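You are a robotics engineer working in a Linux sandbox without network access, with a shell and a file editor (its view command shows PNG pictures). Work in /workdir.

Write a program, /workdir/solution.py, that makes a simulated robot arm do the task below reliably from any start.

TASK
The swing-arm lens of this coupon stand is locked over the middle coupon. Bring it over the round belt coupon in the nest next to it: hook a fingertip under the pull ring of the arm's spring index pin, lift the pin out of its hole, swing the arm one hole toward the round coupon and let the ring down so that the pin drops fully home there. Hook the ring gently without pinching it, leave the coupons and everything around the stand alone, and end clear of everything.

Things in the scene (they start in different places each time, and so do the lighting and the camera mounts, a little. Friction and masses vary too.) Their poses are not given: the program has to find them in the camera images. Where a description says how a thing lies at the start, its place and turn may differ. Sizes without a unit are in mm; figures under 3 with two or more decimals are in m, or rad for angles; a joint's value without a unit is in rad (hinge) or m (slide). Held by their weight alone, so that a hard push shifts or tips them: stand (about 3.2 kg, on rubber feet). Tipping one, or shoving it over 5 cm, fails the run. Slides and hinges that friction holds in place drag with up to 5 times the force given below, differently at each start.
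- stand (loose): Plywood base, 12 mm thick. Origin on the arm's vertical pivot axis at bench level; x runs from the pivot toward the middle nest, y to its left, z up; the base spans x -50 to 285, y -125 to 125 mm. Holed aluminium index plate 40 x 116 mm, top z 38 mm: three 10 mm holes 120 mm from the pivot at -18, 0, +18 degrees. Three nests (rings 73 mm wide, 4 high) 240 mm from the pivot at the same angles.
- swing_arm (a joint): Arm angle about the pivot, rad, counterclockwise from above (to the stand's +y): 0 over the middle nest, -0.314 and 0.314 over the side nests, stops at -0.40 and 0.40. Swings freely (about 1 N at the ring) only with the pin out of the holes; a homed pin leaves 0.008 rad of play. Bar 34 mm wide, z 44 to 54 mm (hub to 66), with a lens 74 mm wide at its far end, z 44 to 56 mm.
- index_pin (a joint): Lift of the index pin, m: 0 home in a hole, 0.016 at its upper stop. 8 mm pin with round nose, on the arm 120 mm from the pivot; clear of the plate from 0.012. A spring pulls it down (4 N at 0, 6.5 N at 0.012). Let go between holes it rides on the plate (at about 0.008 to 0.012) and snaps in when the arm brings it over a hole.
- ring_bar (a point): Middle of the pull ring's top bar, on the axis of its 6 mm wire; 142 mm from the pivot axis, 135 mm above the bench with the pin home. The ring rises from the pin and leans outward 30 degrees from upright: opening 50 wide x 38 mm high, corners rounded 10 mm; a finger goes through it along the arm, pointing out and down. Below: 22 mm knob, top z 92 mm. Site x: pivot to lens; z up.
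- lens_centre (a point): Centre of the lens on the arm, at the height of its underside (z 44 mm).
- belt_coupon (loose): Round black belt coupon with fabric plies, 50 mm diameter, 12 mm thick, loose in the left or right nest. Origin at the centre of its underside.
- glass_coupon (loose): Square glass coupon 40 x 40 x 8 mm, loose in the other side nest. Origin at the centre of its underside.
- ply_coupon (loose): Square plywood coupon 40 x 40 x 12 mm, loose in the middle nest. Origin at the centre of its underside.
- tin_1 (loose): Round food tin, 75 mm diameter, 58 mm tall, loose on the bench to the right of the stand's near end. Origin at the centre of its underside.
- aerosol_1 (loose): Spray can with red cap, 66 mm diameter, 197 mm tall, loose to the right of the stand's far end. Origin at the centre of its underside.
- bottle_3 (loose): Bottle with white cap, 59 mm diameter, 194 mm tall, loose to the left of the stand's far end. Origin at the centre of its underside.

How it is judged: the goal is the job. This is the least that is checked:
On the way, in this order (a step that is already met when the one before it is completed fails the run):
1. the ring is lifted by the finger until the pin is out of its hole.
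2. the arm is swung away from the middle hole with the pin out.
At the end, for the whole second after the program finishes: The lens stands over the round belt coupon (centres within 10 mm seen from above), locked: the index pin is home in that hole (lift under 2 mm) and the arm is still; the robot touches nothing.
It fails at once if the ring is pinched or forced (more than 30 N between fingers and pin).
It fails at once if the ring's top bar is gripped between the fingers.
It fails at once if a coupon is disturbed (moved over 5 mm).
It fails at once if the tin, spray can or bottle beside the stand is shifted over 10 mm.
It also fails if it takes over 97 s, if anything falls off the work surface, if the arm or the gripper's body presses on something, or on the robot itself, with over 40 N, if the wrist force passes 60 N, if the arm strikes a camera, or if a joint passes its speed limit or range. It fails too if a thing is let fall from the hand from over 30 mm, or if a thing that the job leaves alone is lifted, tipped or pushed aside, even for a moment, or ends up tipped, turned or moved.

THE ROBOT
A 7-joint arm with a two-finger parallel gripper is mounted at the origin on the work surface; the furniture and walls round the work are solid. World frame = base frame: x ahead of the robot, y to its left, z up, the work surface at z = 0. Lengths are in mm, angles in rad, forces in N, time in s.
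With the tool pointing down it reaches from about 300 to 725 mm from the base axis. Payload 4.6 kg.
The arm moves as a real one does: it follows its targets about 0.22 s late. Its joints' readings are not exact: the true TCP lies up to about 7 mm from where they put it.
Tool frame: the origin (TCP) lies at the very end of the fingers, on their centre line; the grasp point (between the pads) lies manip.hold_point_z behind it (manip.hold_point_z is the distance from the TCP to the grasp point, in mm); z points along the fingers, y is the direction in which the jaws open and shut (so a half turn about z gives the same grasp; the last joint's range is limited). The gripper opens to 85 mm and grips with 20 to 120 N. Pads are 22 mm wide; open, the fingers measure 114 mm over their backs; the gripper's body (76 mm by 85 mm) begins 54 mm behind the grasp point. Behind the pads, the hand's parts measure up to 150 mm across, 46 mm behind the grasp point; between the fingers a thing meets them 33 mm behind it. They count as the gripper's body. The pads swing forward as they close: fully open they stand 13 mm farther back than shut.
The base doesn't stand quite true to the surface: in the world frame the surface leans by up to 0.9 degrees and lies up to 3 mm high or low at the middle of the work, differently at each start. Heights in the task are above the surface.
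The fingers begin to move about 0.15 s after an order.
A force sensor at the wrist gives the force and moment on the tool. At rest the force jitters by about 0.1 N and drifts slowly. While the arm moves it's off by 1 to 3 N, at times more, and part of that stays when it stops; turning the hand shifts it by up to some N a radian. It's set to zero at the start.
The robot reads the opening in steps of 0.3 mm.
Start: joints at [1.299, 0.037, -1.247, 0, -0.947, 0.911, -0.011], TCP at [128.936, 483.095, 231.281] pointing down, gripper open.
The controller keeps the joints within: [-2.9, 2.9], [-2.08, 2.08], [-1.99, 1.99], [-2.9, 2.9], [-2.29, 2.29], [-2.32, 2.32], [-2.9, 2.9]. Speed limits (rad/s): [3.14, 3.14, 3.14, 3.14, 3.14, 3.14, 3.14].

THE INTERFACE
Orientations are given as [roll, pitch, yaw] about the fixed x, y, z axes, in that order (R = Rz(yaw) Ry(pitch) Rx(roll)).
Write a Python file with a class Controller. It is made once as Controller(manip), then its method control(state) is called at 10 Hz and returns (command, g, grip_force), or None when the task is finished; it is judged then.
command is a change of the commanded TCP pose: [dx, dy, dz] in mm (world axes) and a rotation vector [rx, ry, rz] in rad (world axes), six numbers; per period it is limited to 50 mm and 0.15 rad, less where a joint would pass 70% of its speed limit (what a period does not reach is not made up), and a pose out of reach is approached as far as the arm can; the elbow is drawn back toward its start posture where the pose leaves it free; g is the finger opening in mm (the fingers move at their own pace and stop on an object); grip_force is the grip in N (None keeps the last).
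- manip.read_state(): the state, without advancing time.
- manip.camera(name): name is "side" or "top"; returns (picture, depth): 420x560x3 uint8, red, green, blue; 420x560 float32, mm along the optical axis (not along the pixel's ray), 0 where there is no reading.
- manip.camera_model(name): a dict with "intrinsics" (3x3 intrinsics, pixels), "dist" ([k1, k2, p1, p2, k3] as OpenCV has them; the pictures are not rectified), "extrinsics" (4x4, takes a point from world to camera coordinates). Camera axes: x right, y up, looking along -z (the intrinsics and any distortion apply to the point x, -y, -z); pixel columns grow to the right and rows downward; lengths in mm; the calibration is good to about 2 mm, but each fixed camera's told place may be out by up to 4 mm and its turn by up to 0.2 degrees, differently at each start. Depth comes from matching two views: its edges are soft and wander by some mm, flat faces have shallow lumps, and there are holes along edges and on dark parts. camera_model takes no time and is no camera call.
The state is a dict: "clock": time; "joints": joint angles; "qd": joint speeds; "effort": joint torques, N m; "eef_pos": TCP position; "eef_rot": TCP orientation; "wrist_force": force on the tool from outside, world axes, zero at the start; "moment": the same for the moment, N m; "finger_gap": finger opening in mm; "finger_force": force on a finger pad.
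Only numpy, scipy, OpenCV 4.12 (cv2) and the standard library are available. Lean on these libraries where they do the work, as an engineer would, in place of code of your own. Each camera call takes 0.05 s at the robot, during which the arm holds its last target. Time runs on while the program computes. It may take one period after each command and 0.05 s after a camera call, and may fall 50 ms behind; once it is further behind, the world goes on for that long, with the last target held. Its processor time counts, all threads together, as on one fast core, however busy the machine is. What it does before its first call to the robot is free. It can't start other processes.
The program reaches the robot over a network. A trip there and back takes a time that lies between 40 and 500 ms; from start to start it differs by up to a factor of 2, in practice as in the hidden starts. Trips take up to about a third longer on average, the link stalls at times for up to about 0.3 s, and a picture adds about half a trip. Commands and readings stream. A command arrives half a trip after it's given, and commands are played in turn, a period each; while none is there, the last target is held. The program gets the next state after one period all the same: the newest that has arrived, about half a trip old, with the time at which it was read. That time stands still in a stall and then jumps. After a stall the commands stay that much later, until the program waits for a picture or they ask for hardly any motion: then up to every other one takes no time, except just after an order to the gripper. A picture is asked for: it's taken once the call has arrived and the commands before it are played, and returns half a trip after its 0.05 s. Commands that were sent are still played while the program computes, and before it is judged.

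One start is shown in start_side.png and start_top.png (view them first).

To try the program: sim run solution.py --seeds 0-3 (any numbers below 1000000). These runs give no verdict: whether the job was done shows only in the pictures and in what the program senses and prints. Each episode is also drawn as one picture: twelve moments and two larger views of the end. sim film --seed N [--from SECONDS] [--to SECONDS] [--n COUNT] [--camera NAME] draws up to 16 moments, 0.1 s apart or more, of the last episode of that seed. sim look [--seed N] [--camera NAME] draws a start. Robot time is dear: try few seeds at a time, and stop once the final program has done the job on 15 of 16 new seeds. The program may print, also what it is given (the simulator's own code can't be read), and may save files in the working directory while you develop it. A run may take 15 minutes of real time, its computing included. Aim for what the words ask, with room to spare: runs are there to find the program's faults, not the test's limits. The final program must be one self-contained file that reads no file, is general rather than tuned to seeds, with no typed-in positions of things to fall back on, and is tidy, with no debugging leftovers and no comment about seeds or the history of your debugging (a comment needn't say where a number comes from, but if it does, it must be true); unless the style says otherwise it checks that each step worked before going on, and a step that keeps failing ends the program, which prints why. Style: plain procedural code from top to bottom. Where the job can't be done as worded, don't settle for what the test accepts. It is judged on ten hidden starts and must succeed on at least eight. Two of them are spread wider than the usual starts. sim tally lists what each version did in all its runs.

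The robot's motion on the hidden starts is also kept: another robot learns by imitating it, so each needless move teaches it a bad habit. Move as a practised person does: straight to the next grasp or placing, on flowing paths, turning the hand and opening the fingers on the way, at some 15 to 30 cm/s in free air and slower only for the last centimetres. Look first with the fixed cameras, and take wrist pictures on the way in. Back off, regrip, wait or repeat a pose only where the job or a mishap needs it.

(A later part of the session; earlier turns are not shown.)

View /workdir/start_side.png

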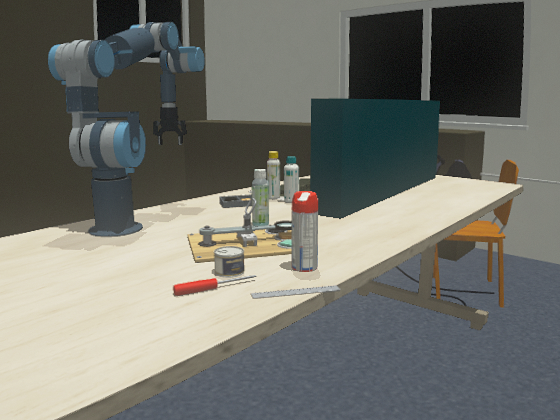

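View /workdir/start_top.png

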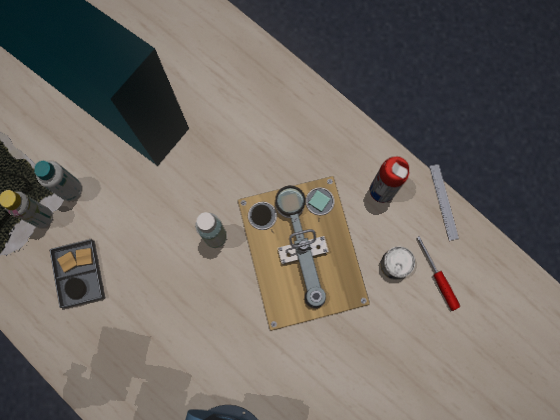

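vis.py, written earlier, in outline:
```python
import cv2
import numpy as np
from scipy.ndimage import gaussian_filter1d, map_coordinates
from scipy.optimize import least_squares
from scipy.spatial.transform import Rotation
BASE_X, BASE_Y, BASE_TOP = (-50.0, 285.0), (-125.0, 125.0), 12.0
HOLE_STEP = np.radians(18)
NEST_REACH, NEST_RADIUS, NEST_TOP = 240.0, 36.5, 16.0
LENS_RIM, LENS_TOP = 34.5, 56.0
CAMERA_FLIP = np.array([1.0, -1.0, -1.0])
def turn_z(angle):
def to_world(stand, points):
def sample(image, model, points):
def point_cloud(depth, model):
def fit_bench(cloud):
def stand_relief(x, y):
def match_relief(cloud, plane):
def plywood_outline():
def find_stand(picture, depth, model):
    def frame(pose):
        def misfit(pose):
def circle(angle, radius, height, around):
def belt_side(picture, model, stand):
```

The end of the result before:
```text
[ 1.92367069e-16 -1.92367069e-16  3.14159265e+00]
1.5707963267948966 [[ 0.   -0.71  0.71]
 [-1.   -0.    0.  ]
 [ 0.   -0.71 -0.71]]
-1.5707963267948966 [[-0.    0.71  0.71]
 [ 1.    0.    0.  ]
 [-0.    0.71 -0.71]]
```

```bash
cd /workdir; cat vis.py mot1.py > e1.py; sim run e1.py --seeds 0-1
cat > show.py <<'E'
import pickle,sys,numpy as np
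np.set_printoptions(precision=1,suppress=True,linewidth=170,floatmode='fixed')
d=pickle.load(open(sys.argv[1],'rb'));o,T=d['stand']
for tag,s,p,R in d['log'][::int(sys.argv[2])]:
    print(tag,'%.2f'%s['clock'],T.inv().apply(p-o),T.inv().apply(s['eef_pos']-o),T.inv().apply(s['wrist_force']),'%.1f %.1f'%(s['finger_force'],s['finger_gap']),s['moment'].round(2)*10)
E
python3 show.py data/m_123833.pkl 2
```

```text
seed 0: ran (31.48 s, 0.25 s of it while the program computed)
  peaks (forces smoothed over 0.04 s; joint_speed as a share of its limit): {'wrist_N': 30.03, 'joint_speed': 0.33}
  printed:
    (0.6619479656219482, np.float64(424.5517507272475), np.float64(-125.1126106915026), np.float64(-0.2792526803190927))
    [ 4.23859174e+02 -1.27293900e+02 -2.92312503e-01] 0.9666666666666667 -0.011594818116775832
    [ 4.23863706e+02 -1.27275550e+02 -2.92401204e-01] 0.9777777777777777 -0.004038103958060453
    [ 4.23864922e+02 -1.27271267e+02 -2.92431813e-01] 0.9777777777777777 -0.0016821313623841957
    19.725427118466868 129.44121125093523
    roll0 -3.1415243218691047 beta -0.0008555172820302603 side -1
    err [0.01094001 0.17256006 0.30365276] [-0.34 -0.37 -1.96  0.05 -1.18 -0.41 -1.64]
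    0.41034407760370817 -0.009137929551726988
    lens -0.3229999999999999
    0.6083232076600523 -0.011293996938815344
    lens -0.3239999999999999
seed 1: ran (31.37 s, 0.14 s of it while the program computed)
  peaks (forces smoothed over 0.04 s; joint_speed as a share of its limit): {'wrist_N': 27.54, 'joint_speed': 0.5}
  printed:
    (0.7274265885353088, np.float64(404.5517507272475), np.float64(-109.8873893084974), np.float64(0.2792526803190927))
    [ 3.98012861e+02 -1.07587747e+02  2.68580923e-01] 0.9611111111111111 -0.5173235358873718
    [ 3.98021885e+02 -1.07606929e+02  2.68695734e-01] 0.9722222222222222 -0.49639207402039853
    [ 3.98054524e+02 -1.07615146e+02  2.68745744e-01] 0.9666666666666667 -0.48537800981311807
    120.35838715848507 16.625508009205472
    roll0 -3.1415422308268988 beta 0.9442988339555533 side 1
    err [-0.05578982  0.11449968  0.24981747] [-0.69 -0.34 -1.98  0.7  -1.36 -0.26  0.42]
    0.5007443475388162 -0.016873084747729663
    lens 0.30700000000000066
    0.5058154878545013 -0.012968767775392676
    lens 0.30800000000000066
seed 0 drawn, picture: /workdir/pics/film_7_0.png
seed 1 drawn, picture: /workdir/pics/film_7_1.png
2 run
go 0.47 [-457.0  499.4  226.1] [-458.9  501.0  226.0] [-0.1 -0.0  0.1] 0.0 85.4 [-0.1 -0.0 -0.1]
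go 0.68 [-442.2  486.9  227.7] [-458.8  501.0  226.3] [-0.4  0.0  0.3] 0.0 85.4 [-0.0  0.2  0.1]
go 0.88 [-412.7  461.7  231.0] [-453.1  496.5  226.9] [-0.4  0.3 -0.3] 0.0 84.9 [ 0.1  0.2 -0.1]
go 1.08 [-372.4  425.9  235.5] [-435.2  481.8  229.1] [-0.8  1.1  0.4] 0.0 84.9 [ 0.2  0.3 -0.0]
go 1.28 [-331.7  388.7  239.9] [-404.7  456.3  232.8] [-1.0  0.2  0.5] 0.0 84.9 [ 0.0  0.3 -0.1]
go 1.48 [-291.5  351.0  243.9] [-367.6  423.7  237.2] [-0.1  0.5  0.6] 0.0 84.9 [-0.5  0.3 -0.0]
go 1.67 [-251.5  313.0  247.3] [-328.9  388.4  241.4] [ 0.8 -0.2  0.8] 0.0 84.9 [-0.7  0.4  0.1]
go 1.87 [-211.7  274.8  249.9] [-288.7  350.7  245.1] [0.6 0.1 1.0] 0.0 84.9 [-0.9  0.7 -0.1]
go 2.08 [-171.9  236.5  251.6] [-245.6  309.5  248.4] [-0.2 -0.2  1.1] 0.0 84.9 [-1.1  1.4  0.0]
go 2.28 [-131.8  198.4  252.0] [-206.0  271.4  250.7] [0.4 0.9 1.7] 0.0 84.9 [-1.1  1.7 -0.0]
go 2.48 [-91.4 160.8 250.8] [-166.5  233.5  251.9] [-0.5 -0.4  1.1] 0.0 84.9 [-1.2  2.2 -0.1]
go 2.67 [-50.3 123.9 247.2] [-128.3  197.6  251.9] [0.1 0.4 0.8] 0.0 84.9 [-0.9  2.9  0.1]
go 2.88 [ -8.4  88.6 240.7] [-86.2 159.0 250.5] [ 0.2 -0.8  1.4] 0.0 84.9 [-0.7  3.3  0.0]
go 3.08 [ 34.6  55.7 229.9] [-45.1 122.3 246.7] [0.2 1.4 1.7] 0.0 84.9 [-0.3  3.6 -0.0]
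go 3.27 [ 78.7  27.4 213.1] [ -6.7  90.6 240.7] [0.4 0.2 1.5] 0.0 84.9 [-0.1  4.0 -0.0]
go 3.48 [113.7  10.6 194.1] [ 39.3  54.8 228.1] [-0.1  0.9  0.3] 0.0 84.9 [0.4 4.2 0.0]
go 3.67 [136.7   3.3 177.8] [ 79.3  28.6 211.6] [-0.1 -0.8  0.3] 0.0 84.9 [ 0.5  4.3 -0.1]
go 3.88 [151.7   0.6 165.3] [112.1  10.8 192.9] [1.1 0.4 0.3] 0.0 84.9 [ 0.9  4.4 -0.0]
go 4.08 [161.2   0.0 156.3] [135.7   2.6 176.6] [ 0.9 -0.6  0.0] 0.0 84.9 [1.1 4.4 0.2]
go 4.28 [163.0   0.0 154.6] [151.0   0.5 164.8] [ 0.6  0.1 -0.2] 0.0 84.9 [1.2 4.4 0.1]
go 4.48 [163.0   0.0 154.6] [159.9  -0.2 157.3] [ 0.5  0.3 -0.3] 0.0 84.9 [1.3 4.4 0.0]
go 4.68 [163.0   0.0 154.6] [162.4   0.1 155.2] [ 0.2 -0.3  0.3] 0.0 84.9 [1.2 4.6 0.1]
go 4.88 [163.0   0.0 154.6] [162.9   0.2 154.9] [ 0.4 -0.0 -0.0] 0.0 84.9 [ 1.2  4.6 -0.0]
in 5.62 [163.7   0.0 153.9] [163.0   0.2 154.8] [0.3 0.1 0.3] 0.0 84.9 [ 1.2  4.4 -0.0]
in 5.83 [167.1   0.0 150.5] [163.1   0.2 154.7] [ 0.4 -0.0  0.0] 0.0 84.9 [1.4 4.6 0.0]
in 6.03 [170.5  -0.0 147.0] [164.7   0.2 153.2] [0.4 0.3 0.4] 0.0 84.9 [1.2 4.4 0.1]
in 6.22 [174.0  -0.0 143.6] [167.7   0.2 150.1] [ 0.3 -0.3 -0.0] 0.0 84.9 [1.1 4.5 0.1]
in 6.42 [177.5   0.0 140.1] [171.1   0.2 146.7] [ 0.1 -0.1 -0.4] 0.0 84.9 [1.1 4.4 0.1]
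in 6.60 [180.9  -0.0 136.7] [174.1   0.2 143.7] [ 0.3 -0.1  0.1] 0.0 84.9 [ 1.2  4.5 -0.0]
in 6.83 [184.4  -0.0 133.2] [178.0   0.2 139.8] [0.7 0.2 0.2] 0.0 84.9 [1.1 4.5 0.1]
in 7.02 [187.8  -0.0 129.8] [181.3   0.2 136.5] [0.3 0.0 0.1] 0.0 84.9 [ 1.1  4.4 -0.0]
in 7.22 [188.5  -0.0 129.1] [184.8   0.2 133.0] [0.4 0.3 0.1] 0.0 84.9 [1.3 4.4 0.1]
in 7.42 [188.5  -0.0 129.1] [187.5   0.2 130.3] [ 0.3  0.1 -0.1] 0.0 84.9 [1.2 4.5 0.0]
in 7.62 [188.5  -0.0 129.1] [188.3   0.2 129.5] [0.4 0.2 0.1] 0.0 84.9 [1.2 4.5 0.1]
lift 8.37 [188.9   0.0 129.6] [188.5   0.2 129.4] [ 0.5  0.1 -0.1] 0.0 84.9 [1.2 4.5 0.0]
lift 8.55 [190.7   0.0 131.3] [188.6   0.2 129.4] [ 0.3  0.1 -0.1] 0.0 84.9 [1.2 4.3 0.1]
lift 8.76 [192.0   0.0 132.7] [189.7   0.3 130.6] [0.7 0.4 0.0] 0.0 84.9 [1.0 4.5 0.0]
lift 8.97 [192.0   0.0 133.5] [191.1   0.5 132.0] [ 0.3 -0.3  0.2] 0.0 84.9 [1.2 4.4 0.0]
lift 9.17 [192.0  -0.0 134.3] [191.9   0.3 133.1] [ 0.4 -0.0 -0.0] 0.0 84.9 [1.2 4.5 0.0]
lift 9.37 [192.0  -0.0 135.1] [192.2   0.2 133.8] [ 0.6  0.0 -0.1] 0.0 84.9 [1.2 4.5 0.1]
lift 9.55 [192.0   0.0 135.9] [192.2   0.2 134.3] [ 0.4  0.1 -0.0] 0.0 84.9 [ 1.1  4.5 -0.1]
lift 9.77 [192.0   0.0 136.7] [192.1   0.2 135.3] [0.2 0.0 0.0] 0.0 84.9 [ 1.1  4.3 -0.1]
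lift 9.97 [192.0  -0.0 137.5] [192.0   0.2 136.2] [ 0.2 -0.1 -0.4] 0.0 84.9 [ 1.2  4.4 -0.0]
lift 10.15 [192.0  -0.0 138.3] [192.0   0.2 136.9] [ 0.5  0.2 -0.2] 0.0 84.9 [1.2 4.4 0.0]
lift 10.37 [192.0   0.0 139.1] [192.0   0.2 137.8] [ 0.4 -0.1 -0.0] 0.0 84.9 [1.3 4.6 0.0]
lift 10.56 [192.0   0.0 139.9] [192.0   0.2 138.6] [0.3 0.1 0.1] 0.0 84.9 [ 1.2  4.6 -0.0]
lift 10.76 [192.0   0.0 140.7] [192.0   0.2 139.4] [ 0.4 -0.2  0.1] 0.0 84.9 [1.2 4.5 0.1]
lift 10.97 [192.0   0.0 141.5] [192.0   0.2 140.2] [ 0.4  0.2 -0.0] 0.0 84.9 [1.3 4.5 0.1]
lift 11.17 [192.0   0.0 142.3] [192.0   0.2 141.0] [ 0.1  0.0 -0.1] 0.0 84.9 [1.2 4.5 0.1]
lift 11.33 [192.0   0.0 143.1] [192.0   0.2 141.7] [ 0.3 -0.0 -0.2] 0.0 84.9 [1.3 4.6 0.0]
lift 11.56 [192.0  -0.0 143.9] [192.0   0.2 142.6] [ 0.4 -0.1  0.0] 0.0 84.9 [1.2 4.5 0.1]
lift 11.77 [192.0   0.0 144.7] [192.0   0.2 143.4] [ 0.5 -0.1 -0.2] 0.0 84.9 [1.3 4.5 0.0]
lift 11.95 [192.0  -0.0 145.5] [192.0   0.2 144.2] [ 0.8  0.1 -0.4] 0.0 84.9 [1.3 4.4 0.1]
lift 12.15 [192.0   0.0 146.3] [192.0   0.2 144.9] [ 0.7  0.1 -0.1] 0.0 84.9 [1.4 4.5 0.0]
lift 12.35 [192.0  -0.0 147.1] [192.0   0.2 145.7] [ 0.7  0.2 -0.2] 0.0 84.9 [1.2 4.4 0.0]
lift 12.56 [192.0   0.0 147.9] [192.0   0.2 146.6] [ 0.4  0.2 -0.1] 0.0 84.9 [1.2 4.5 0.0]
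lift 12.75 [192.0  -0.0 148.7] [192.0   0.2 147.4] [ 0.3 -0.0  0.1] 0.0 84.9 [1.2 4.5 0.2]
lift 12.97 [192.0   0.0 149.5] [192.0   0.2 148.2] [ 0.6 -0.0  0.2] 0.0 84.9 [1.3 4.4 0.1]
lift 13.17 [192.0  -0.0 150.3] [192.0   0.2 149.0] [0.4 0.3 0.1] 0.0 84.9 [1.2 4.4 0.1]
lift 13.34 [192.0   0.0 151.1] [192.0   0.2 149.7] [ 0.4  0.2 -0.5] 0.2 84.9 [1.3 4.9 0.0]
lift 13.55 [192.0  -0.0 151.9] [191.7   0.2 150.1] [ 0.1  0.1 -3.0] 1.1 84.9 [1.8 7.4 0.2]
lift 13.77 [192.0   0.0 152.7] [191.6   0.2 150.8] [-0.5  0.1 -4.6] 2.0 84.9 [2.4 9.8 0.2]
lift 13.97 [192.0   0.0 153.5] [191.7   0.2 151.8] [-1.9 -0.1 -4.9] 2.5 84.9 [ 3.1 11.7  0.2]
lift 14.17 [192.0   0.0 154.3] [191.8   0.2 152.7] [-2.7  0.3 -5.1] 2.9 84.9 [ 3.6 13.3  0.3]
lift 14.37 [192.0  -0.0 155.1] [191.8   0.2 153.5] [-3.6  0.1 -5.3] 3.2 84.9 [ 4.0 14.4  0.3]
lift 14.56 [192.0   0.0 155.9] [191.8   0.2 154.4] [-3.8 -0.1 -5.4] 3.5 84.9 [ 4.2 15.4  0.3]
lift 14.76 [192.0   0.0 156.7] [191.9   0.2 155.2] [-4.4  0.0 -5.8] 3.7 84.9 [ 4.5 16.2  0.3]
lift 14.97 [192.0   0.0 157.5] [191.9   0.2 156.0] [-4.7 -0.0 -5.8] 3.8 84.9 [ 4.4 16.5  0.4]
lift 15.17 [192.0  -0.0 158.3] [191.9   0.2 156.8] [-4.8  0.1 -6.0] 3.9 84.9 [ 4.5 16.7  0.3]
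lift 15.37 [192.0  -0.0 159.1] [191.9   0.2 157.6] [-4.7  0.1 -6.4] 4.0 84.9 [ 4.7 16.7  0.4]
lift 15.55 [192.0  -0.0 159.9] [191.9   0.2 158.3] [-4.5 -0.3 -6.6] 4.0 84.9 [ 4.6 16.8  0.4]
lift 15.77 [192.0   0.0 160.7] [191.9   0.2 159.2] [-4.4 -0.1 -6.4] 4.1 84.9 [ 4.7 17.0  0.4]
lift 15.96 [192.0   0.0 161.5] [191.8   0.2 159.9] [-4.6  0.1 -6.8] 4.1 84.9 [ 4.8 17.1  0.3]
lift 16.17 [192.0  -0.0 162.3] [191.8   0.2 160.8] [-4.5  0.0 -6.8] 4.2 84.9 [ 4.6 17.3  0.3]
lift 16.35 [192.0  -0.0 163.1] [191.8   0.2 161.5] [-4.6  0.1 -6.9] 4.2 84.9 [ 4.7 17.5  0.4]
lift 16.56 [192.0   0.0 163.9] [191.8   0.2 162.3] [-4.7 -0.1 -7.2] 4.3 84.9 [ 4.9 17.6  0.3]
lift 16.75 [192.0   0.0 164.7] [191.8   0.2 163.0] [-4.8  0.2 -7.3] 4.3 84.9 [ 4.9 17.6  0.3]
lift 16.96 [192.0   0.0 165.5] [191.8   0.2 163.8] [-4.7 -0.1 -7.5] 4.4 84.9 [ 4.9 17.9  0.4]
lift 17.17 [192.0  -0.0 166.3] [191.8   0.2 164.6] [-4.5 -0.0 -7.4] 4.4 84.9 [ 4.8 17.9  0.3]
lift 17.36 [192.0   0.0 167.1] [191.8   0.2 165.4] [-4.7 -0.2 -7.8] 4.5 84.9 [ 4.8 18.1  0.3]
lift 17.55 [192.0   0.0 167.9] [191.8   0.2 166.1] [-4.5  0.1 -8.2] 4.5 84.9 [ 4.8 18.3  0.3]
lift 17.77 [192.0   0.0 168.3] [191.6   0.2 166.6] [ -2.3  -0.3 -13.3] 5.5 84.9 [ 4.9 19.1  0.2]
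lift 17.95 [192.0   0.0 168.3] [191.4   0.2 166.9] [ -0.4  -0.0 -19.5] 7.0 84.9 [ 5.4 21.8  0.1]
lift 18.17 [192.0   0.0 168.3] [191.2   0.2 167.2] [  0.2  -0.1 -24.7] 8.6 84.9 [ 6.5 25.4  0.2]
back 18.36 [192.0  -0.0 167.9] [191.2   0.2 167.3] [ -0.1  -0.2 -28.3] 10.0 84.9 [ 7.3 28.8  0.0]
back 18.56 [192.0  -0.0 167.1] [191.3   0.2 167.5] [ -0.9  -0.1 -29.6] 10.7 84.9 [ 8.5 30.6  0.5]
back 18.77 [192.0  -0.0 166.3] [191.4   0.2 167.6] [ -0.7  -0.0 -29.8] 10.6 84.9 [ 8.3 30.6  0.4]
back 18.96 [192.0  -0.0 166.3] [192.2   0.1 168.3] [ -0.3  -0.0 -29.1] 10.4 84.9 [ 8.2 30.0  0.3]
back 19.16 [192.0  -0.0 166.3] [192.6   0.1 167.9] [ -1.1   0.4 -24.3] 9.1 84.9 [ 8.0 26.9  0.8]
back 19.36 [192.0  -0.0 166.3] [192.7   0.1 167.7] [ -2.3   0.6 -19.5] 7.6 84.9 [ 7.6 23.9  1.0]
swing 20.15 [192.0  -2.7 166.3] [192.6   0.1 167.3] [-0.2  0.0 -7.8] 3.1 84.9 [ 3.4 12.5  0.4]
swing 20.35 [191.7 -10.0 166.3] [192.5   0.1 167.0] [-0.3  0.8 -7.8] 3.0 84.9 [ 4.0 11.6  0.7]
swing 20.53 [191.1 -18.1 166.3] [192.0  -3.5 166.5] [ 0.0  1.5 -7.6] 2.9 84.9 [ 5.2 11.3  1.3]
swing 20.75 [190.2 -26.1 166.3] [191.7 -11.3 166.5] [-1.0  1.4 -7.9] 3.2 84.9 [ 6.0 12.1  1.3]
swing 20.94 [189.0 -34.0 166.3] [191.3 -18.7 166.6] [-1.8  1.0 -7.6] 3.6 84.9 [ 7.2 13.4  1.4]
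swing 21.12 [187.4 -41.9 166.3] [190.6 -25.5 166.6] [-2.1  2.4 -7.8] 4.0 84.9 [ 8.3 14.5  1.2]
swing 21.33 [185.4 -49.7 166.3] [189.3 -34.0 166.7] [-1.6  2.3 -7.6] 4.0 84.9 [ 9.1 14.1  1.3]
swing 21.54 [183.4 -56.8 166.3] [187.7 -41.8 166.7] [-2.6  2.3 -7.3] 4.1 84.9 [ 9.9 13.7  1.4]
swing 21.75 [182.6 -59.3 166.3] [185.8 -49.7 166.7] [-2.6  3.3 -7.7] 4.3 84.9 [11.2 13.9  1.3]
swing 21.93 [182.6 -59.3 166.3] [184.2 -55.4 166.8] [-3.2  3.0 -6.9] 4.8 84.9 [12.6 15.3  1.2]
swing 22.12 [182.6 -59.3 166.3] [183.5 -57.7 166.8] [-3.4  2.9 -7.5] 4.8 84.9 [12.8 15.3  1.3]
swing 22.34 [182.6 -59.3 166.3] [183.4 -58.1 166.8] [-3.0  3.2 -7.7] 4.7 84.9 [12.6 15.1  1.2]
swing 22.55 [182.6 -59.3 166.3] [183.3 -58.1 166.8] [-3.2  2.9 -7.9] 4.7 84.9 [12.6 15.0  1.3]
down 23.32 [182.6 -59.3 164.3] [183.3 -58.2 166.8] [-3.4  3.0 -7.6] 4.7 84.9 [12.7 15.1  1.4]
down 23.52 [182.6 -59.3 161.9] [183.0 -58.5 166.0] [ 0.0  2.3 -7.5] 3.5 84.9 [ 9.8 10.5  1.3]
down 23.72 [182.6 -59.3 159.5] [182.7 -59.1 164.2] [ 1.3  1.5 -6.8] 2.8 84.9 [8.2 8.4 1.3]
down 23.92 [182.6 -59.3 157.2] [182.7 -59.1 161.9] [ 1.6  1.3 -6.6] 2.7 84.9 [8.3 8.2 1.3]
down 24.06 [182.6 -59.3 154.8] [182.8 -59.1 160.3] [ 0.7  2.3 -5.1] 2.4 84.9 [8.8 7.5 1.8]
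down 24.31 [182.6 -59.3 152.4] [182.9 -58.8 157.5] [ 1.5  4.5 -4.5] 2.3 84.9 [11.6  5.2  3.8]
down 24.49 [182.6 -59.3 150.1] [182.8 -59.0 156.5] [ 1.7  4.4 -4.2] 2.2 84.9 [11.2  4.9  3.7]
down 24.73 [182.6 -59.3 147.7] [182.7 -59.1 154.5] [ 0.7  4.5 -3.9] 2.1 84.9 [11.3  5.1  3.8]
down 24.92 [182.6 -59.3 145.3] [182.7 -59.1 152.4] [ 1.2  4.7 -3.4] 2.0 84.9 [11.2  4.9  3.9]
down 25.12 [182.6 -59.3 143.0] [182.9 -59.7 150.4] [ 1.9 -0.3  0.2] 0.0 84.9 [2.3 3.3 0.1]
down 25.32 [182.6 -59.3 140.6] [182.7 -59.3 147.7] [ 1.7 -0.0  0.3] 0.0 84.9 [ 2.4  3.2 -0.1]
down 25.52 [182.6 -59.3 138.2] [182.7 -59.2 145.2] [ 2.1 -0.1 -0.0] 0.0 84.9 [2.4 3.4 0.1]
down 25.73 [182.6 -59.3 135.9] [182.6 -59.2 142.7] [ 1.6 -0.2  0.5] 0.0 84.9 [2.4 3.3 0.1]
down 25.78 [182.6 -59.3 133.5] [182.6 -59.2 142.1] [1.9 0.2 0.3] 0.0 84.9 [2.4 3.4 0.1]
down 26.12 [182.1 -59.2 132.1] [182.6 -59.1 138.0] [ 2.2 -0.1  0.3] 0.0 84.9 [2.3 3.3 0.1]
down 26.32 [179.7 -58.4 129.7] [182.6 -59.1 135.6] [ 1.8 -0.3  0.1] 0.0 84.9 [2.4 3.3 0.1]
down 26.52 [179.2 -58.2 129.1] [182.7 -59.1 133.6] [1.8 0.1 0.1] 0.0 84.9 [2.3 3.4 0.1]
down 26.73 [179.2 -58.2 129.1] [181.7 -58.5 131.9] [ 1.9 -0.3  0.2] 0.0 84.9 [2.3 3.3 0.1]
out 27.58 [178.6 -58.0 129.8] [179.3 -58.0 129.3] [ 2.1 -0.1  0.1] 0.0 84.9 [2.5 3.4 0.1]
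out 27.78 [173.8 -56.5 134.8] [179.2 -58.0 129.4] [1.9 0.1 0.1] 0.0 84.9 [2.4 3.4 0.1]
out 27.99 [164.5 -53.5 144.6] [177.4 -57.8 131.6] [ 2.1 -0.1 -0.2] 0.0 84.9 [2.3 3.3 0.1]
out 28.19 [154.4 -50.2 155.3] [171.5 -55.7 137.7] [ 1.9 -0.4 -0.0] 0.0 84.9 [2.5 3.4 0.1]
out 28.38 [144.2 -46.8 166.0] [163.4 -52.9 146.3] [2.4 0.0 0.2] 0.0 84.9 [2.6 3.3 0.1]
out 28.42 [134.9 -43.8 175.8] [161.4 -52.3 148.4] [ 1.2 -0.4  0.6] 0.0 84.9 [2.4 3.4 0.0]
out 28.78 [130.1 -42.3 180.8] [146.5 -47.2 164.4] [ 1.6 -0.3  0.3] 0.0 84.9 [2.4 3.4 0.2]
out 28.99 [129.5 -42.1 181.5] [141.4 -45.7 169.2] [ 2.5 -0.1  0.1] 0.0 84.9 [ 2.4  3.4 -0.0]
out 29.19 [129.5 -42.1 181.5] [134.5 -43.5 176.6] [ 1.9 -0.6  0.2] 0.0 84.9 [2.4 3.2 0.1]
out 29.39 [129.5 -42.1 181.5] [130.7 -42.2 180.6] [ 1.6  0.0 -0.2] 0.0 84.9 [ 2.4  3.3 -0.0]
```

```bash
cd /workdir; python3 show.py data/m_135514.pkl 3 | grep -v ^go | cut -c1-110; cat > pv.py <<'E'
import pickle,sys,numpy as np,cv2
from vis import *
rows=[]
for f in sys.argv[1:]:
  d=pickle.load(open(f,'rb'));st=d['stand'];top=[];sd=[]
  for n,s,t,si in d['pics'][1:6]:
    X,Y=np.meshgrid(np.arange(290,60,-.6),np.arange(110,-110,-.6),indexing='ij')
    P=to_world(st,np.dstack([X,Y,X*0+135]));top.append(np.dstack([sample(t[0][...,k],d['model'],P) for k in (2,1,0)]))
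    Z,X=np.meshgrid(np.arange(250,20,-.6),np.arange(40,260,.6),indexing='ij')
    P=to_world(st,np.dstack([X,X*0,Z]));sd.append(np.dstack([sample(si[0][...,k],d['smodel'],P) for k in (2,1,0)]))
  rows+=[np.hstack(top),np.hstack(sd)]
cv2.imwrite('a.png',np.vstack(rows))
E
python3 pv.py data/m_123833.pkl data/m_135514.pkl
```

View /workdir/a.png

View /workdir/pics/film_7_1.png

```text
in 5.79 [167.1  -0.0 150.5] [163.1   0.1 154.7] [-4.6  4.7 -2.5] 0.0 84.9 [-0.7  5.1 -0.6]
in 6.08 [172.3   0.0 145.3] [164.7   0.1 153.2] [-4.3  4.5 -2.0] 0.0 84.9 [-0.8  5.0 -0.6]
in 6.39 [177.5  -0.0 140.1] [169.5   0.1 148.4] [-4.6  5.0 -2.2] 0.0 84.9 [-0.7  5.2 -0.5]
in 6.69 [182.6   0.0 134.9] [174.6   0.1 143.2] [-4.7  4.6 -1.8] 0.0 84.9 [-0.8  5.0 -0.7]
in 6.99 [187.8  -0.0 129.8] [179.8   0.1 138.0] [-4.4  4.8 -2.4] 0.0 84.9 [-0.9  5.1 -0.7]
in 7.28 [188.5   0.0 129.1] [184.7   0.1 133.2] [-4.5  4.3 -2.5] 0.0 84.9 [-0.8  4.9 -0.7]
in 7.54 [188.5   0.0 129.1] [188.0   0.1 129.9] [-4.7  4.7 -2.3] 0.0 84.9 [-0.9  5.1 -0.8]
lift 8.70 [189.8   0.0 130.5] [188.5   0.1 129.3] [-4.5  4.9 -2.2] 0.0 84.9 [-0.8  4.9 -0.7]
lift 9.00 [192.0  -0.0 132.7] [189.1   0.2 129.8] [-4.5  4.6 -2.3] 0.0 84.9 [-0.9  5.1 -0.7]
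lift 9.30 [192.0  -0.0 133.9] [191.2  -0.1 131.9] [-4.2  4.9 -2.2] 0.0 84.9 [-0.8  5.1 -0.6]
lift 9.61 [192.0   0.0 135.1] [192.1  -0.1 133.4] [-4.5  4.9 -2.3] 0.0 84.9 [-1.0  5.1 -0.6]
lift 9.86 [192.0  -0.0 136.3] [192.2  -0.3 134.1] [-4.4  4.8 -2.3] 0.0 84.9 [-0.8  5.1 -0.7]
lift 10.20 [192.0   0.0 137.5] [192.1   0.0 135.7] [-4.3  4.6 -2.2] 0.0 84.9 [-0.8  5.0 -0.7]
lift 10.50 [192.0   0.0 138.7] [192.1   0.1 136.9] [-4.4  4.7 -2.4] 0.0 84.9 [-0.9  5.1 -0.5]
lift 10.78 [192.0   0.0 139.9] [192.1   0.1 138.0] [-4.3  4.8 -2.6] 0.0 84.9 [-0.8  5.0 -0.6]
lift 11.11 [192.0   0.0 141.1] [192.1   0.1 139.4] [-4.2  4.9 -2.3] 0.0 84.9 [-0.8  5.1 -0.7]
lift 11.38 [192.0   0.0 142.3] [192.1   0.1 140.4] [-4.2  4.6 -2.4] 0.0 84.9 [-0.7  5.1 -0.7]
lift 11.71 [192.0   0.0 143.5] [192.1   0.1 141.7] [-4.3  4.6 -2.6] 0.0 84.9 [-0.8  5.1 -0.6]
lift 12.01 [192.0  -0.0 144.7] [192.1   0.1 142.9] [-4.2  4.4 -2.4] 0.0 84.9 [-0.8  5.0 -0.7]
lift 12.28 [192.0  -0.0 145.9] [192.1   0.1 144.0] [-4.2  4.7 -2.5] 0.0 84.9 [-0.8  5.1 -0.7]
lift 12.61 [192.0  -0.0 147.1] [192.1   0.1 145.3] [-4.3  4.9 -2.4] 0.0 84.9 [-0.8  5.1 -0.7]
lift 12.86 [192.0  -0.0 148.3] [192.0   0.1 146.1] [-4.7  4.6 -4.7] 0.9 84.9 [-2.3  7.1 -0.9]
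lift 13.21 [192.0  -0.0 149.5] [191.9   0.2 147.5] [-5.2  4.2 -6.9] 2.0 84.9 [-3.6 10.0 -1.0]
lift 13.51 [192.0   0.0 150.7] [192.0   0.2 148.8] [-5.7  4.5 -7.3] 2.2 84.9 [-3.8 11.0 -0.9]
lift 13.78 [192.0   0.0 151.9] [192.0   0.1 149.9] [-5.6  4.6 -7.9] 2.3 84.9 [-3.7 11.4 -0.7]
lift 14.11 [192.0   0.0 153.1] [192.1   0.1 151.3] [-5.9  4.5 -8.0] 2.4 84.9 [-3.7 11.8 -0.6]
lift 14.40 [192.0   0.0 154.3] [192.1   0.1 152.5] [-5.9  4.8 -8.2] 2.5 84.9 [-3.6 12.1 -0.5]
lift 14.70 [192.0   0.0 155.5] [192.1   0.1 153.7] [-5.6  4.8 -8.6] 2.6 84.9 [-3.7 12.3 -0.6]
lift 14.98 [192.0   0.0 156.7] [192.1   0.1 154.8] [-5.8  5.0 -8.7] 2.7 84.9 [-3.5 12.5 -0.3]
lift 15.28 [192.0   0.0 157.9] [192.1   0.1 156.0] [-6.1  5.1 -9.1] 2.7 84.9 [-3.5 12.7 -0.3]
lift 15.61 [192.0   0.0 159.1] [192.1   0.1 157.3] [-5.8  5.0 -9.4] 2.8 84.9 [-3.4 13.1 -0.4]
lift 15.91 [192.0   0.0 160.3] [192.1   0.1 158.5] [-5.9  5.3 -9.6] 2.9 84.9 [-3.5 13.2 -0.2]
lift 16.21 [192.0   0.0 161.5] [192.1   0.1 159.7] [-6.1  5.0 -9.9] 2.9 84.9 [-3.5 13.4 -0.2]
lift 16.49 [192.0   0.0 162.7] [192.1   0.1 160.8] [-6.1  5.3 -9.8] 3.0 84.9 [-3.6 13.5 -0.1]
lift 16.81 [192.0  -0.0 163.9] [192.1   0.1 162.1] [ -5.9   5.4 -10.1] 3.1 84.9 [-3.5 13.8 -0.1]
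lift 17.07 [192.0  -0.0 165.1] [192.0   0.2 163.1] [ -5.5   4.8 -12.6] 3.7 84.9 [-4.3 15.0 -0.3]
lift 17.40 [192.0  -0.0 165.1] [191.7   0.2 163.8] [ -6.2   3.3 -18.6] 6.3 84.9 [-9.1 20.4 -1.5]
lift 17.68 [192.0  -0.0 165.1] [191.5   0.4 164.2] [ -6.6   2.9 -27.0] 9.4 84.9 [-12.2  27.7  -1.9]
back 17.99 [192.0   0.0 163.9] [191.7   0.4 164.6] [ -6.1   4.2 -29.4] 10.1 84.9 [-11.0  29.9  -0.8]
back 18.30 [192.0   0.0 163.1] [191.8   0.5 164.7] [ -7.1   4.0 -25.8] 9.3 84.9 [-10.8  28.6  -0.9]
back 18.61 [192.0   0.0 163.1] [192.6   0.4 164.8] [-10.6   5.6 -16.7] 7.2 84.9 [-7.1 26.5  0.7]
swing 19.66 [192.0   0.7 163.1] [192.8   0.3 164.7] [-12.4   5.2 -14.2] 6.9 84.9 [-7.2 26.7  0.6]
swing 19.98 [191.7  10.0 163.1] [192.8   0.3 164.7] [-12.6   5.3 -14.1] 7.0 84.9 [-7.1 27.0  0.6]
swing 20.27 [190.7  22.1 163.1] [192.9   3.7 164.5] [-12.7   2.6 -11.2] 6.3 84.9 [-11.3  24.0  -2.1]
swing 20.57 [189.0  34.0 163.1] [192.3  14.7 164.3] [-11.9   1.3 -13.3] 6.6 84.9 [-12.6  23.3  -2.0]
swing 20.84 [186.4  45.8 163.1] [191.2  24.9 164.2] [-10.9   0.9 -14.5] 6.9 84.9 [-14.0  22.9  -1.8]
swing 21.18 [183.4  56.8 163.1] [188.8  38.3 164.0] [-10.4   0.7 -17.3] 7.3 84.9 [-15.8  22.4  -1.9]
swing 21.47 [182.6  59.3 163.1] [186.2  49.2 163.8] [ -9.4   0.2 -18.2] 7.6 84.9 [-17.3  21.6  -1.8]
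swing 21.78 [182.6  59.3 163.1] [184.1  56.5 163.8] [ -8.8   0.3 -19.4] 7.8 84.9 [-18.2  21.3  -1.7]
swing 22.07 [182.6  59.3 163.1] [183.8  57.4 163.7] [ -8.6   0.3 -19.3] 7.8 84.9 [-18.4  21.5  -1.7]
down 23.16 [182.6  59.3 161.0] [183.7  57.4 163.7] [ -8.8  -0.0 -19.2] 7.9 84.9 [-18.5  21.5  -1.7]
down 23.45 [182.6  59.3 157.4] [183.8  57.5 163.6] [-10.1   0.2 -16.9] 7.5 84.9 [-18.0  21.3  -1.6]
down 23.75 [182.6  59.3 153.9] [184.0  57.7 161.7] [-12.4  -0.5  -9.8] 5.8 84.9 [-15.9  19.2  -1.3]
down 24.06 [182.6  59.3 150.3] [184.0  57.7 158.2] [-12.6  -0.3  -9.3] 5.6 84.9 [-15.5  19.2  -1.1]
down 24.34 [182.6  59.3 146.7] [184.1  57.7 154.9] [-12.8  -0.8  -8.3] 5.4 84.9 [-15.1  19.0  -0.9]
down 24.65 [182.6  59.3 143.1] [184.1  57.7 151.3] [-12.9   0.1  -7.9] 5.2 84.9 [-14.7  18.7  -0.7]
down 24.95 [182.6  59.3 139.5] [184.1  57.7 147.8] [-13.0  -0.1  -7.1] 5.0 84.9 [-14.1  18.4  -0.6]
down 25.26 [182.6  59.3 135.9] [184.8  57.9 144.9] [-5.2  2.6 -2.0] 0.4 84.9 [-3.6  5.1 -0.9]
down 25.55 [182.6  59.3 132.7] [183.2  59.2 138.9] [-4.7  3.4 -2.8] 0.0 84.9 [-2.3  4.6 -0.6]
down 25.84 [179.7  58.4 129.7] [182.8  59.4 134.9] [-4.5  3.7 -2.2] 0.0 84.9 [-2.3  4.6 -0.5]
down 26.17 [179.2  58.2 129.1] [181.7  58.5 131.7] [-4.7  3.7 -2.3] 0.0 84.9 [-2.4  4.5 -0.5]
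out 27.30 [178.6  58.0 129.8] [179.3  58.3 129.3] [-4.6  3.6 -2.3] 0.0 84.9 [-2.3  4.4 -0.4]
out 27.61 [169.6  55.1 139.3] [179.2  58.3 129.3] [-4.4  3.6 -2.2] 0.0 84.9 [-2.5  4.4 -0.6]
out 27.89 [154.4  50.2 155.3] [174.6  57.2 134.0] [-4.6  3.9 -2.6] 0.0 84.9 [-2.3  4.6 -0.5]
out 28.18 [139.1  45.2 171.3] [162.1  52.7 147.4] [-5.0  3.8 -2.2] 0.0 84.9 [-2.3  4.5 -0.6]
out 28.51 [130.1  42.3 180.8] [146.9  47.7 163.5] [-3.9  3.4 -1.7] 0.0 84.9 [-2.4  4.5 -0.5]
out 28.80 [129.5  42.1 181.5] [134.6  43.7 176.5] [-4.7  3.9 -2.0] 0.0 84.9 [-2.3  4.3 -0.4]
out 29.10 [129.5  42.1 181.5] [130.0  42.3 181.1] [-4.7  3.7 -2.6] 0.0 84.9 [-2.3  4.4 -0.5]
```

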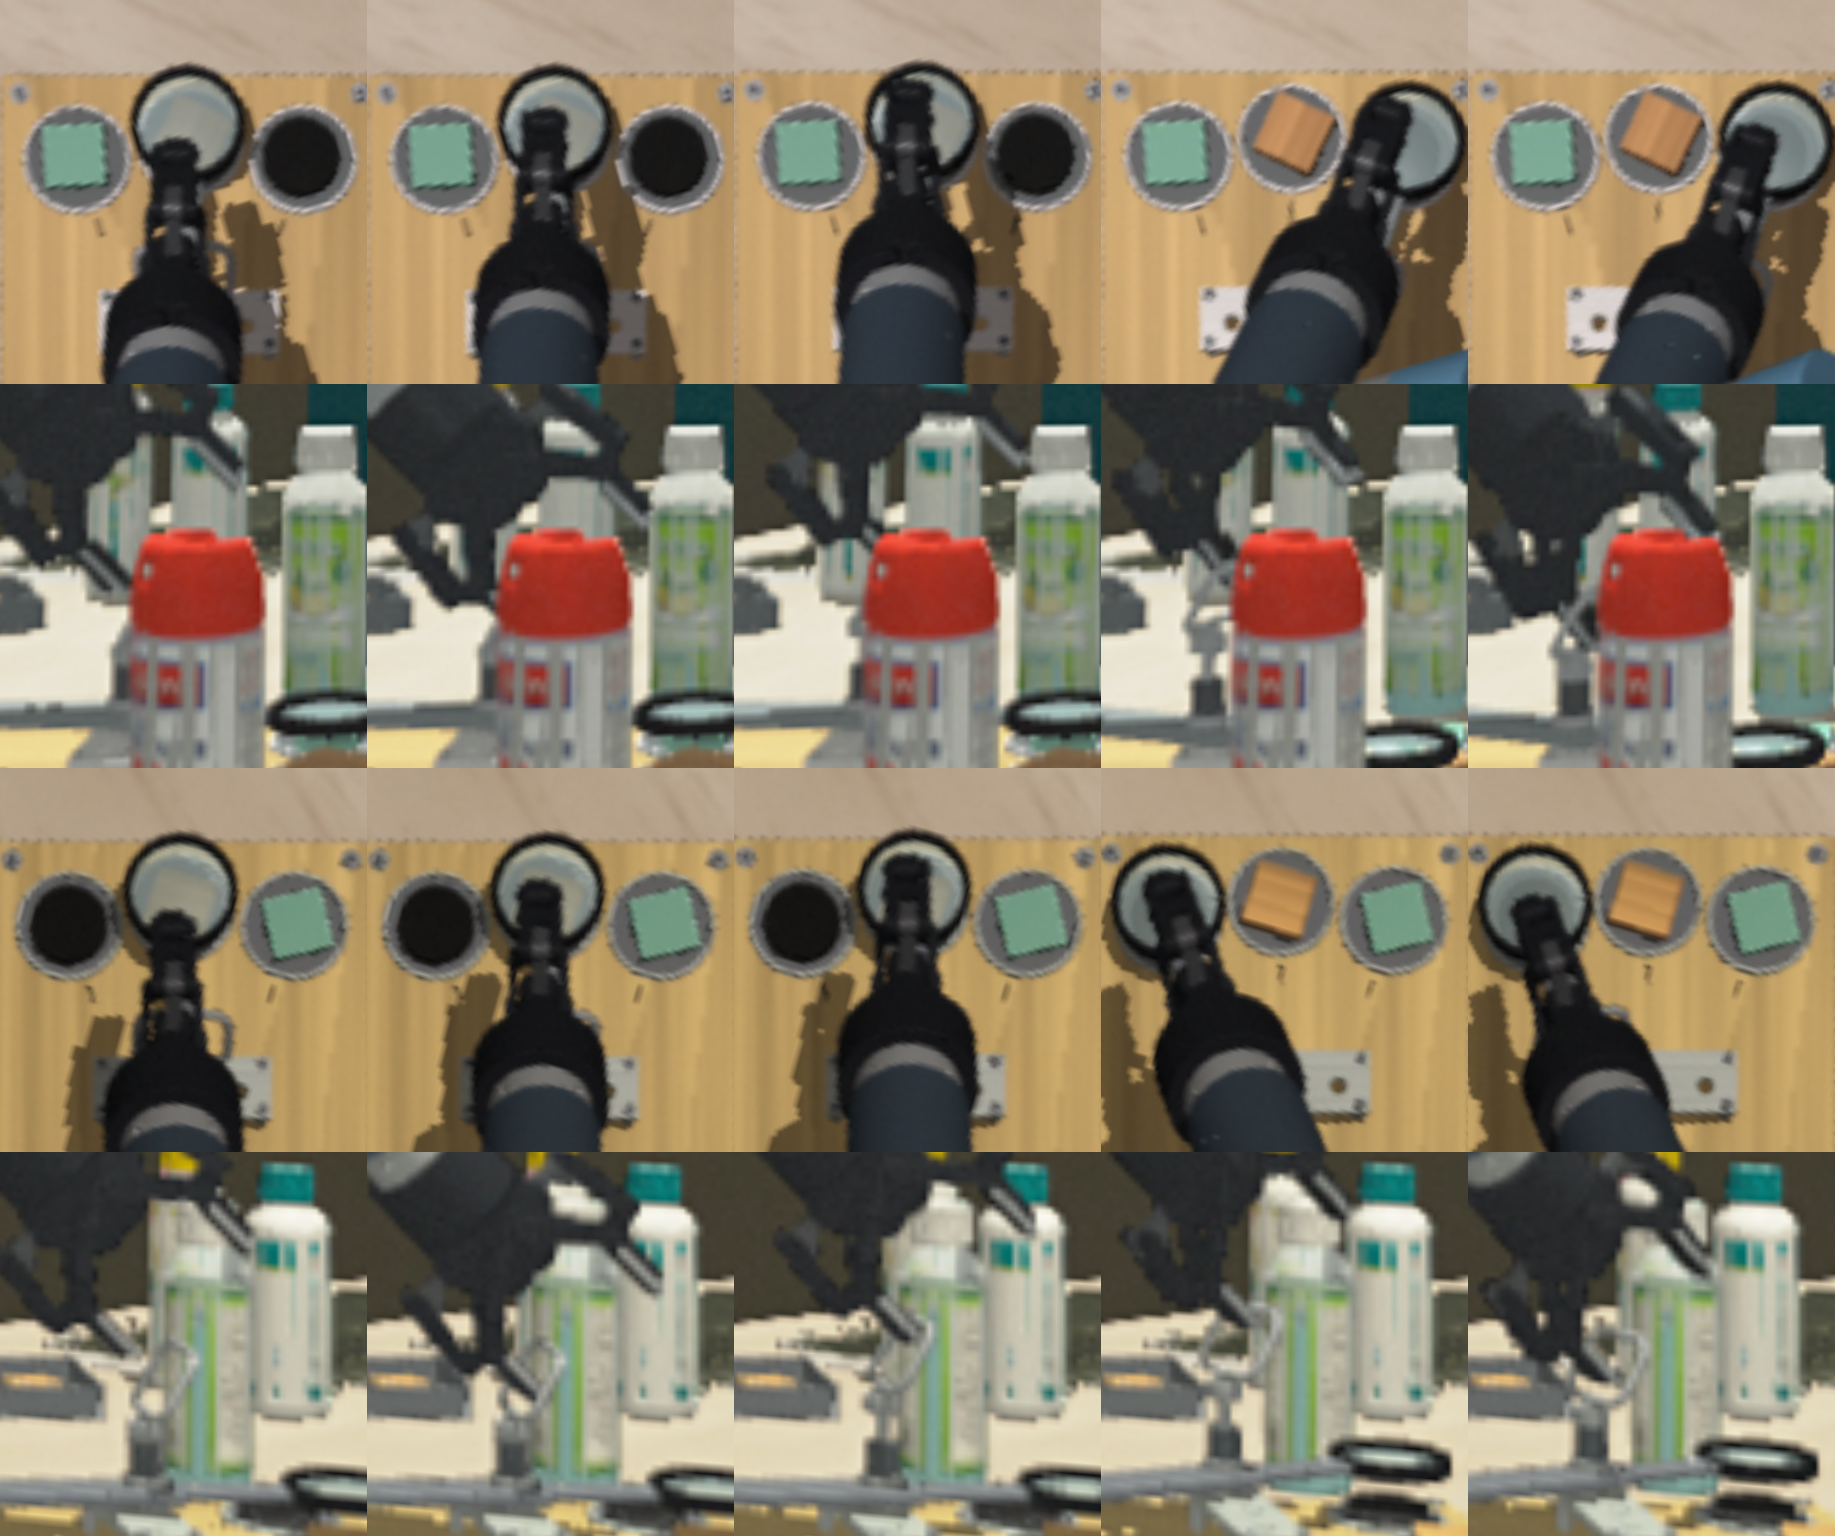

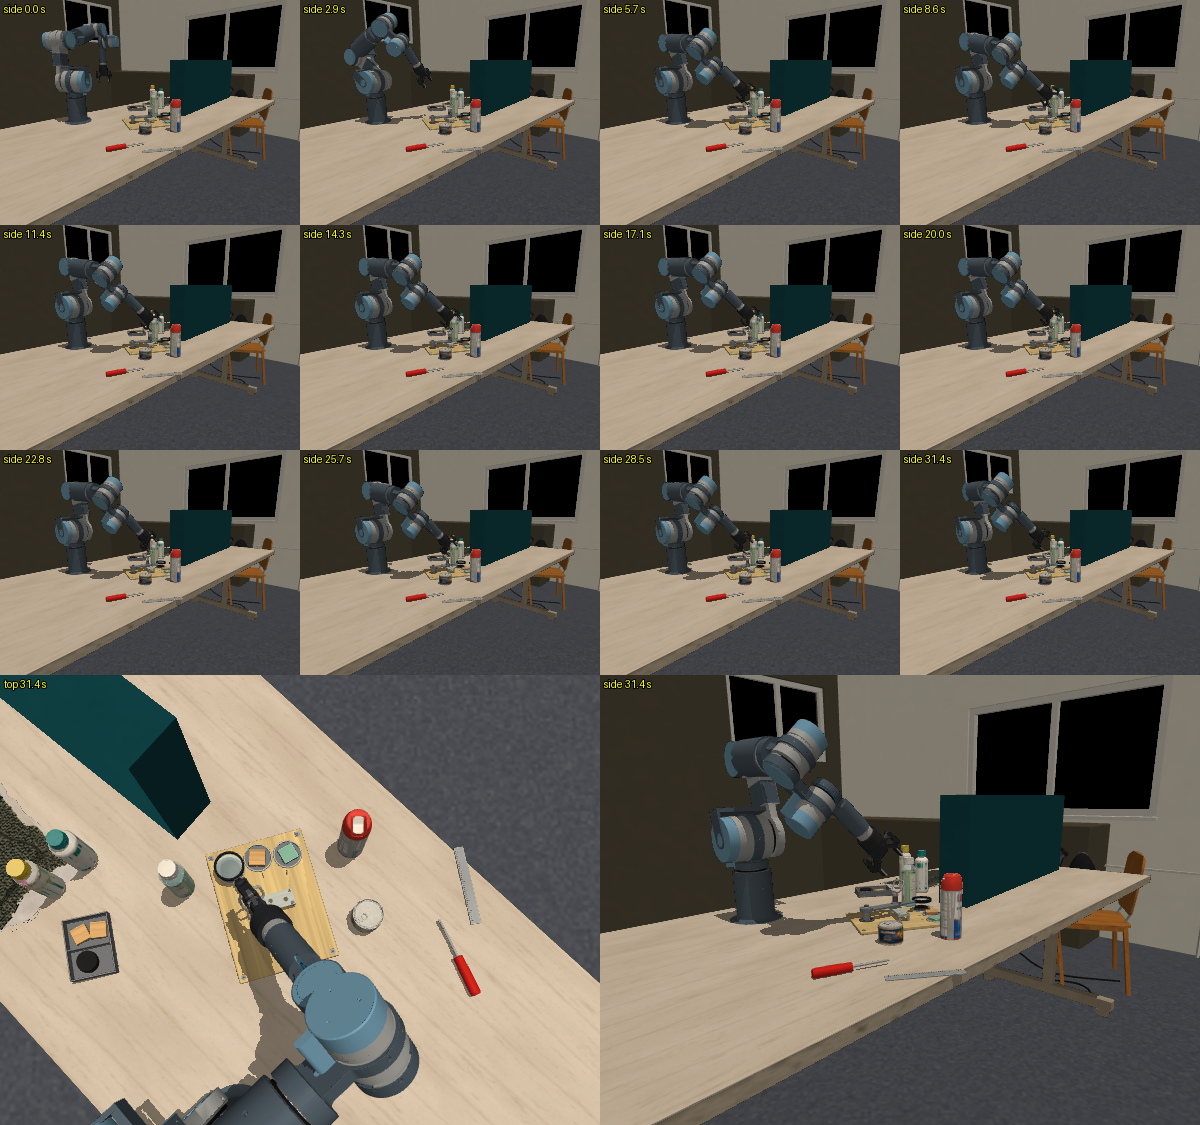

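```bash
cd /workdir; cat > hv.py <<'E'
import pickle,sys,numpy as np,cv2
from vis import *
out=[]
for f in sys.argv[1:]:
  d=pickle.load(open(f,'rb'));st=d['stand']
  for n,s,t,si in [d['pics'][1],d['pics'][-1]]:
    R=Rotation.from_euler('xyz',s['eef_rot']).as_matrix()
    if R[2,1]<0:R=R@np.diag([-1,-1,1])
    Z,X=np.meshgrid(np.arange(110,-290,-.5),np.arange(70,-70,-.5),indexing='ij')
    W=lambda p:s['eef_pos']+p@R.T
    P=W(np.dstack([X,X*0,Z]));im=np.dstack([sample(t[0][...,k],d['model'],P) for k in (2,1,0)])
    im=(255*(im/255.)**.6).astype(np.uint8)
    E=d['model']['extrinsics'];cam=(-E[:3,3]@E[:3,:3]-s['eef_pos'])@R
    def mark(p,c=(0,0,255)):
        p=np.array(p,float);q=cam+(p-cam)*cam[1]/(cam[1]-p[1]);cv2.circle(im,(int((70-q[0])*2),int((110-q[2])*2)),1,c,-1)
    for x in (-11,0,11):mark([x,57,-13]);mark([x,42.7,-13],(0,255,0))
    for a in np.linspace(-1.5,1.5,15):mark([31.5*np.sin(a),31.5*np.cos(a),-163])
    for z in range(-280,0,20):mark([0,0,z],(255,255,0))
    dp=sample(t[1],d['model'],P);e=cv2.applyColorMap(np.clip((1400-dp)*.6,0,255).astype(np.uint8),cv2.COLORMAP_TURBO);e[dp==0]=0
    out+=[im]+([e] if n=='standoff' else [])
cv2.imwrite('a.png',np.hstack(out))
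E
python3 hv.py data/m_123833.pkl data/m_135514.pkl
```

View /workdir/a.png

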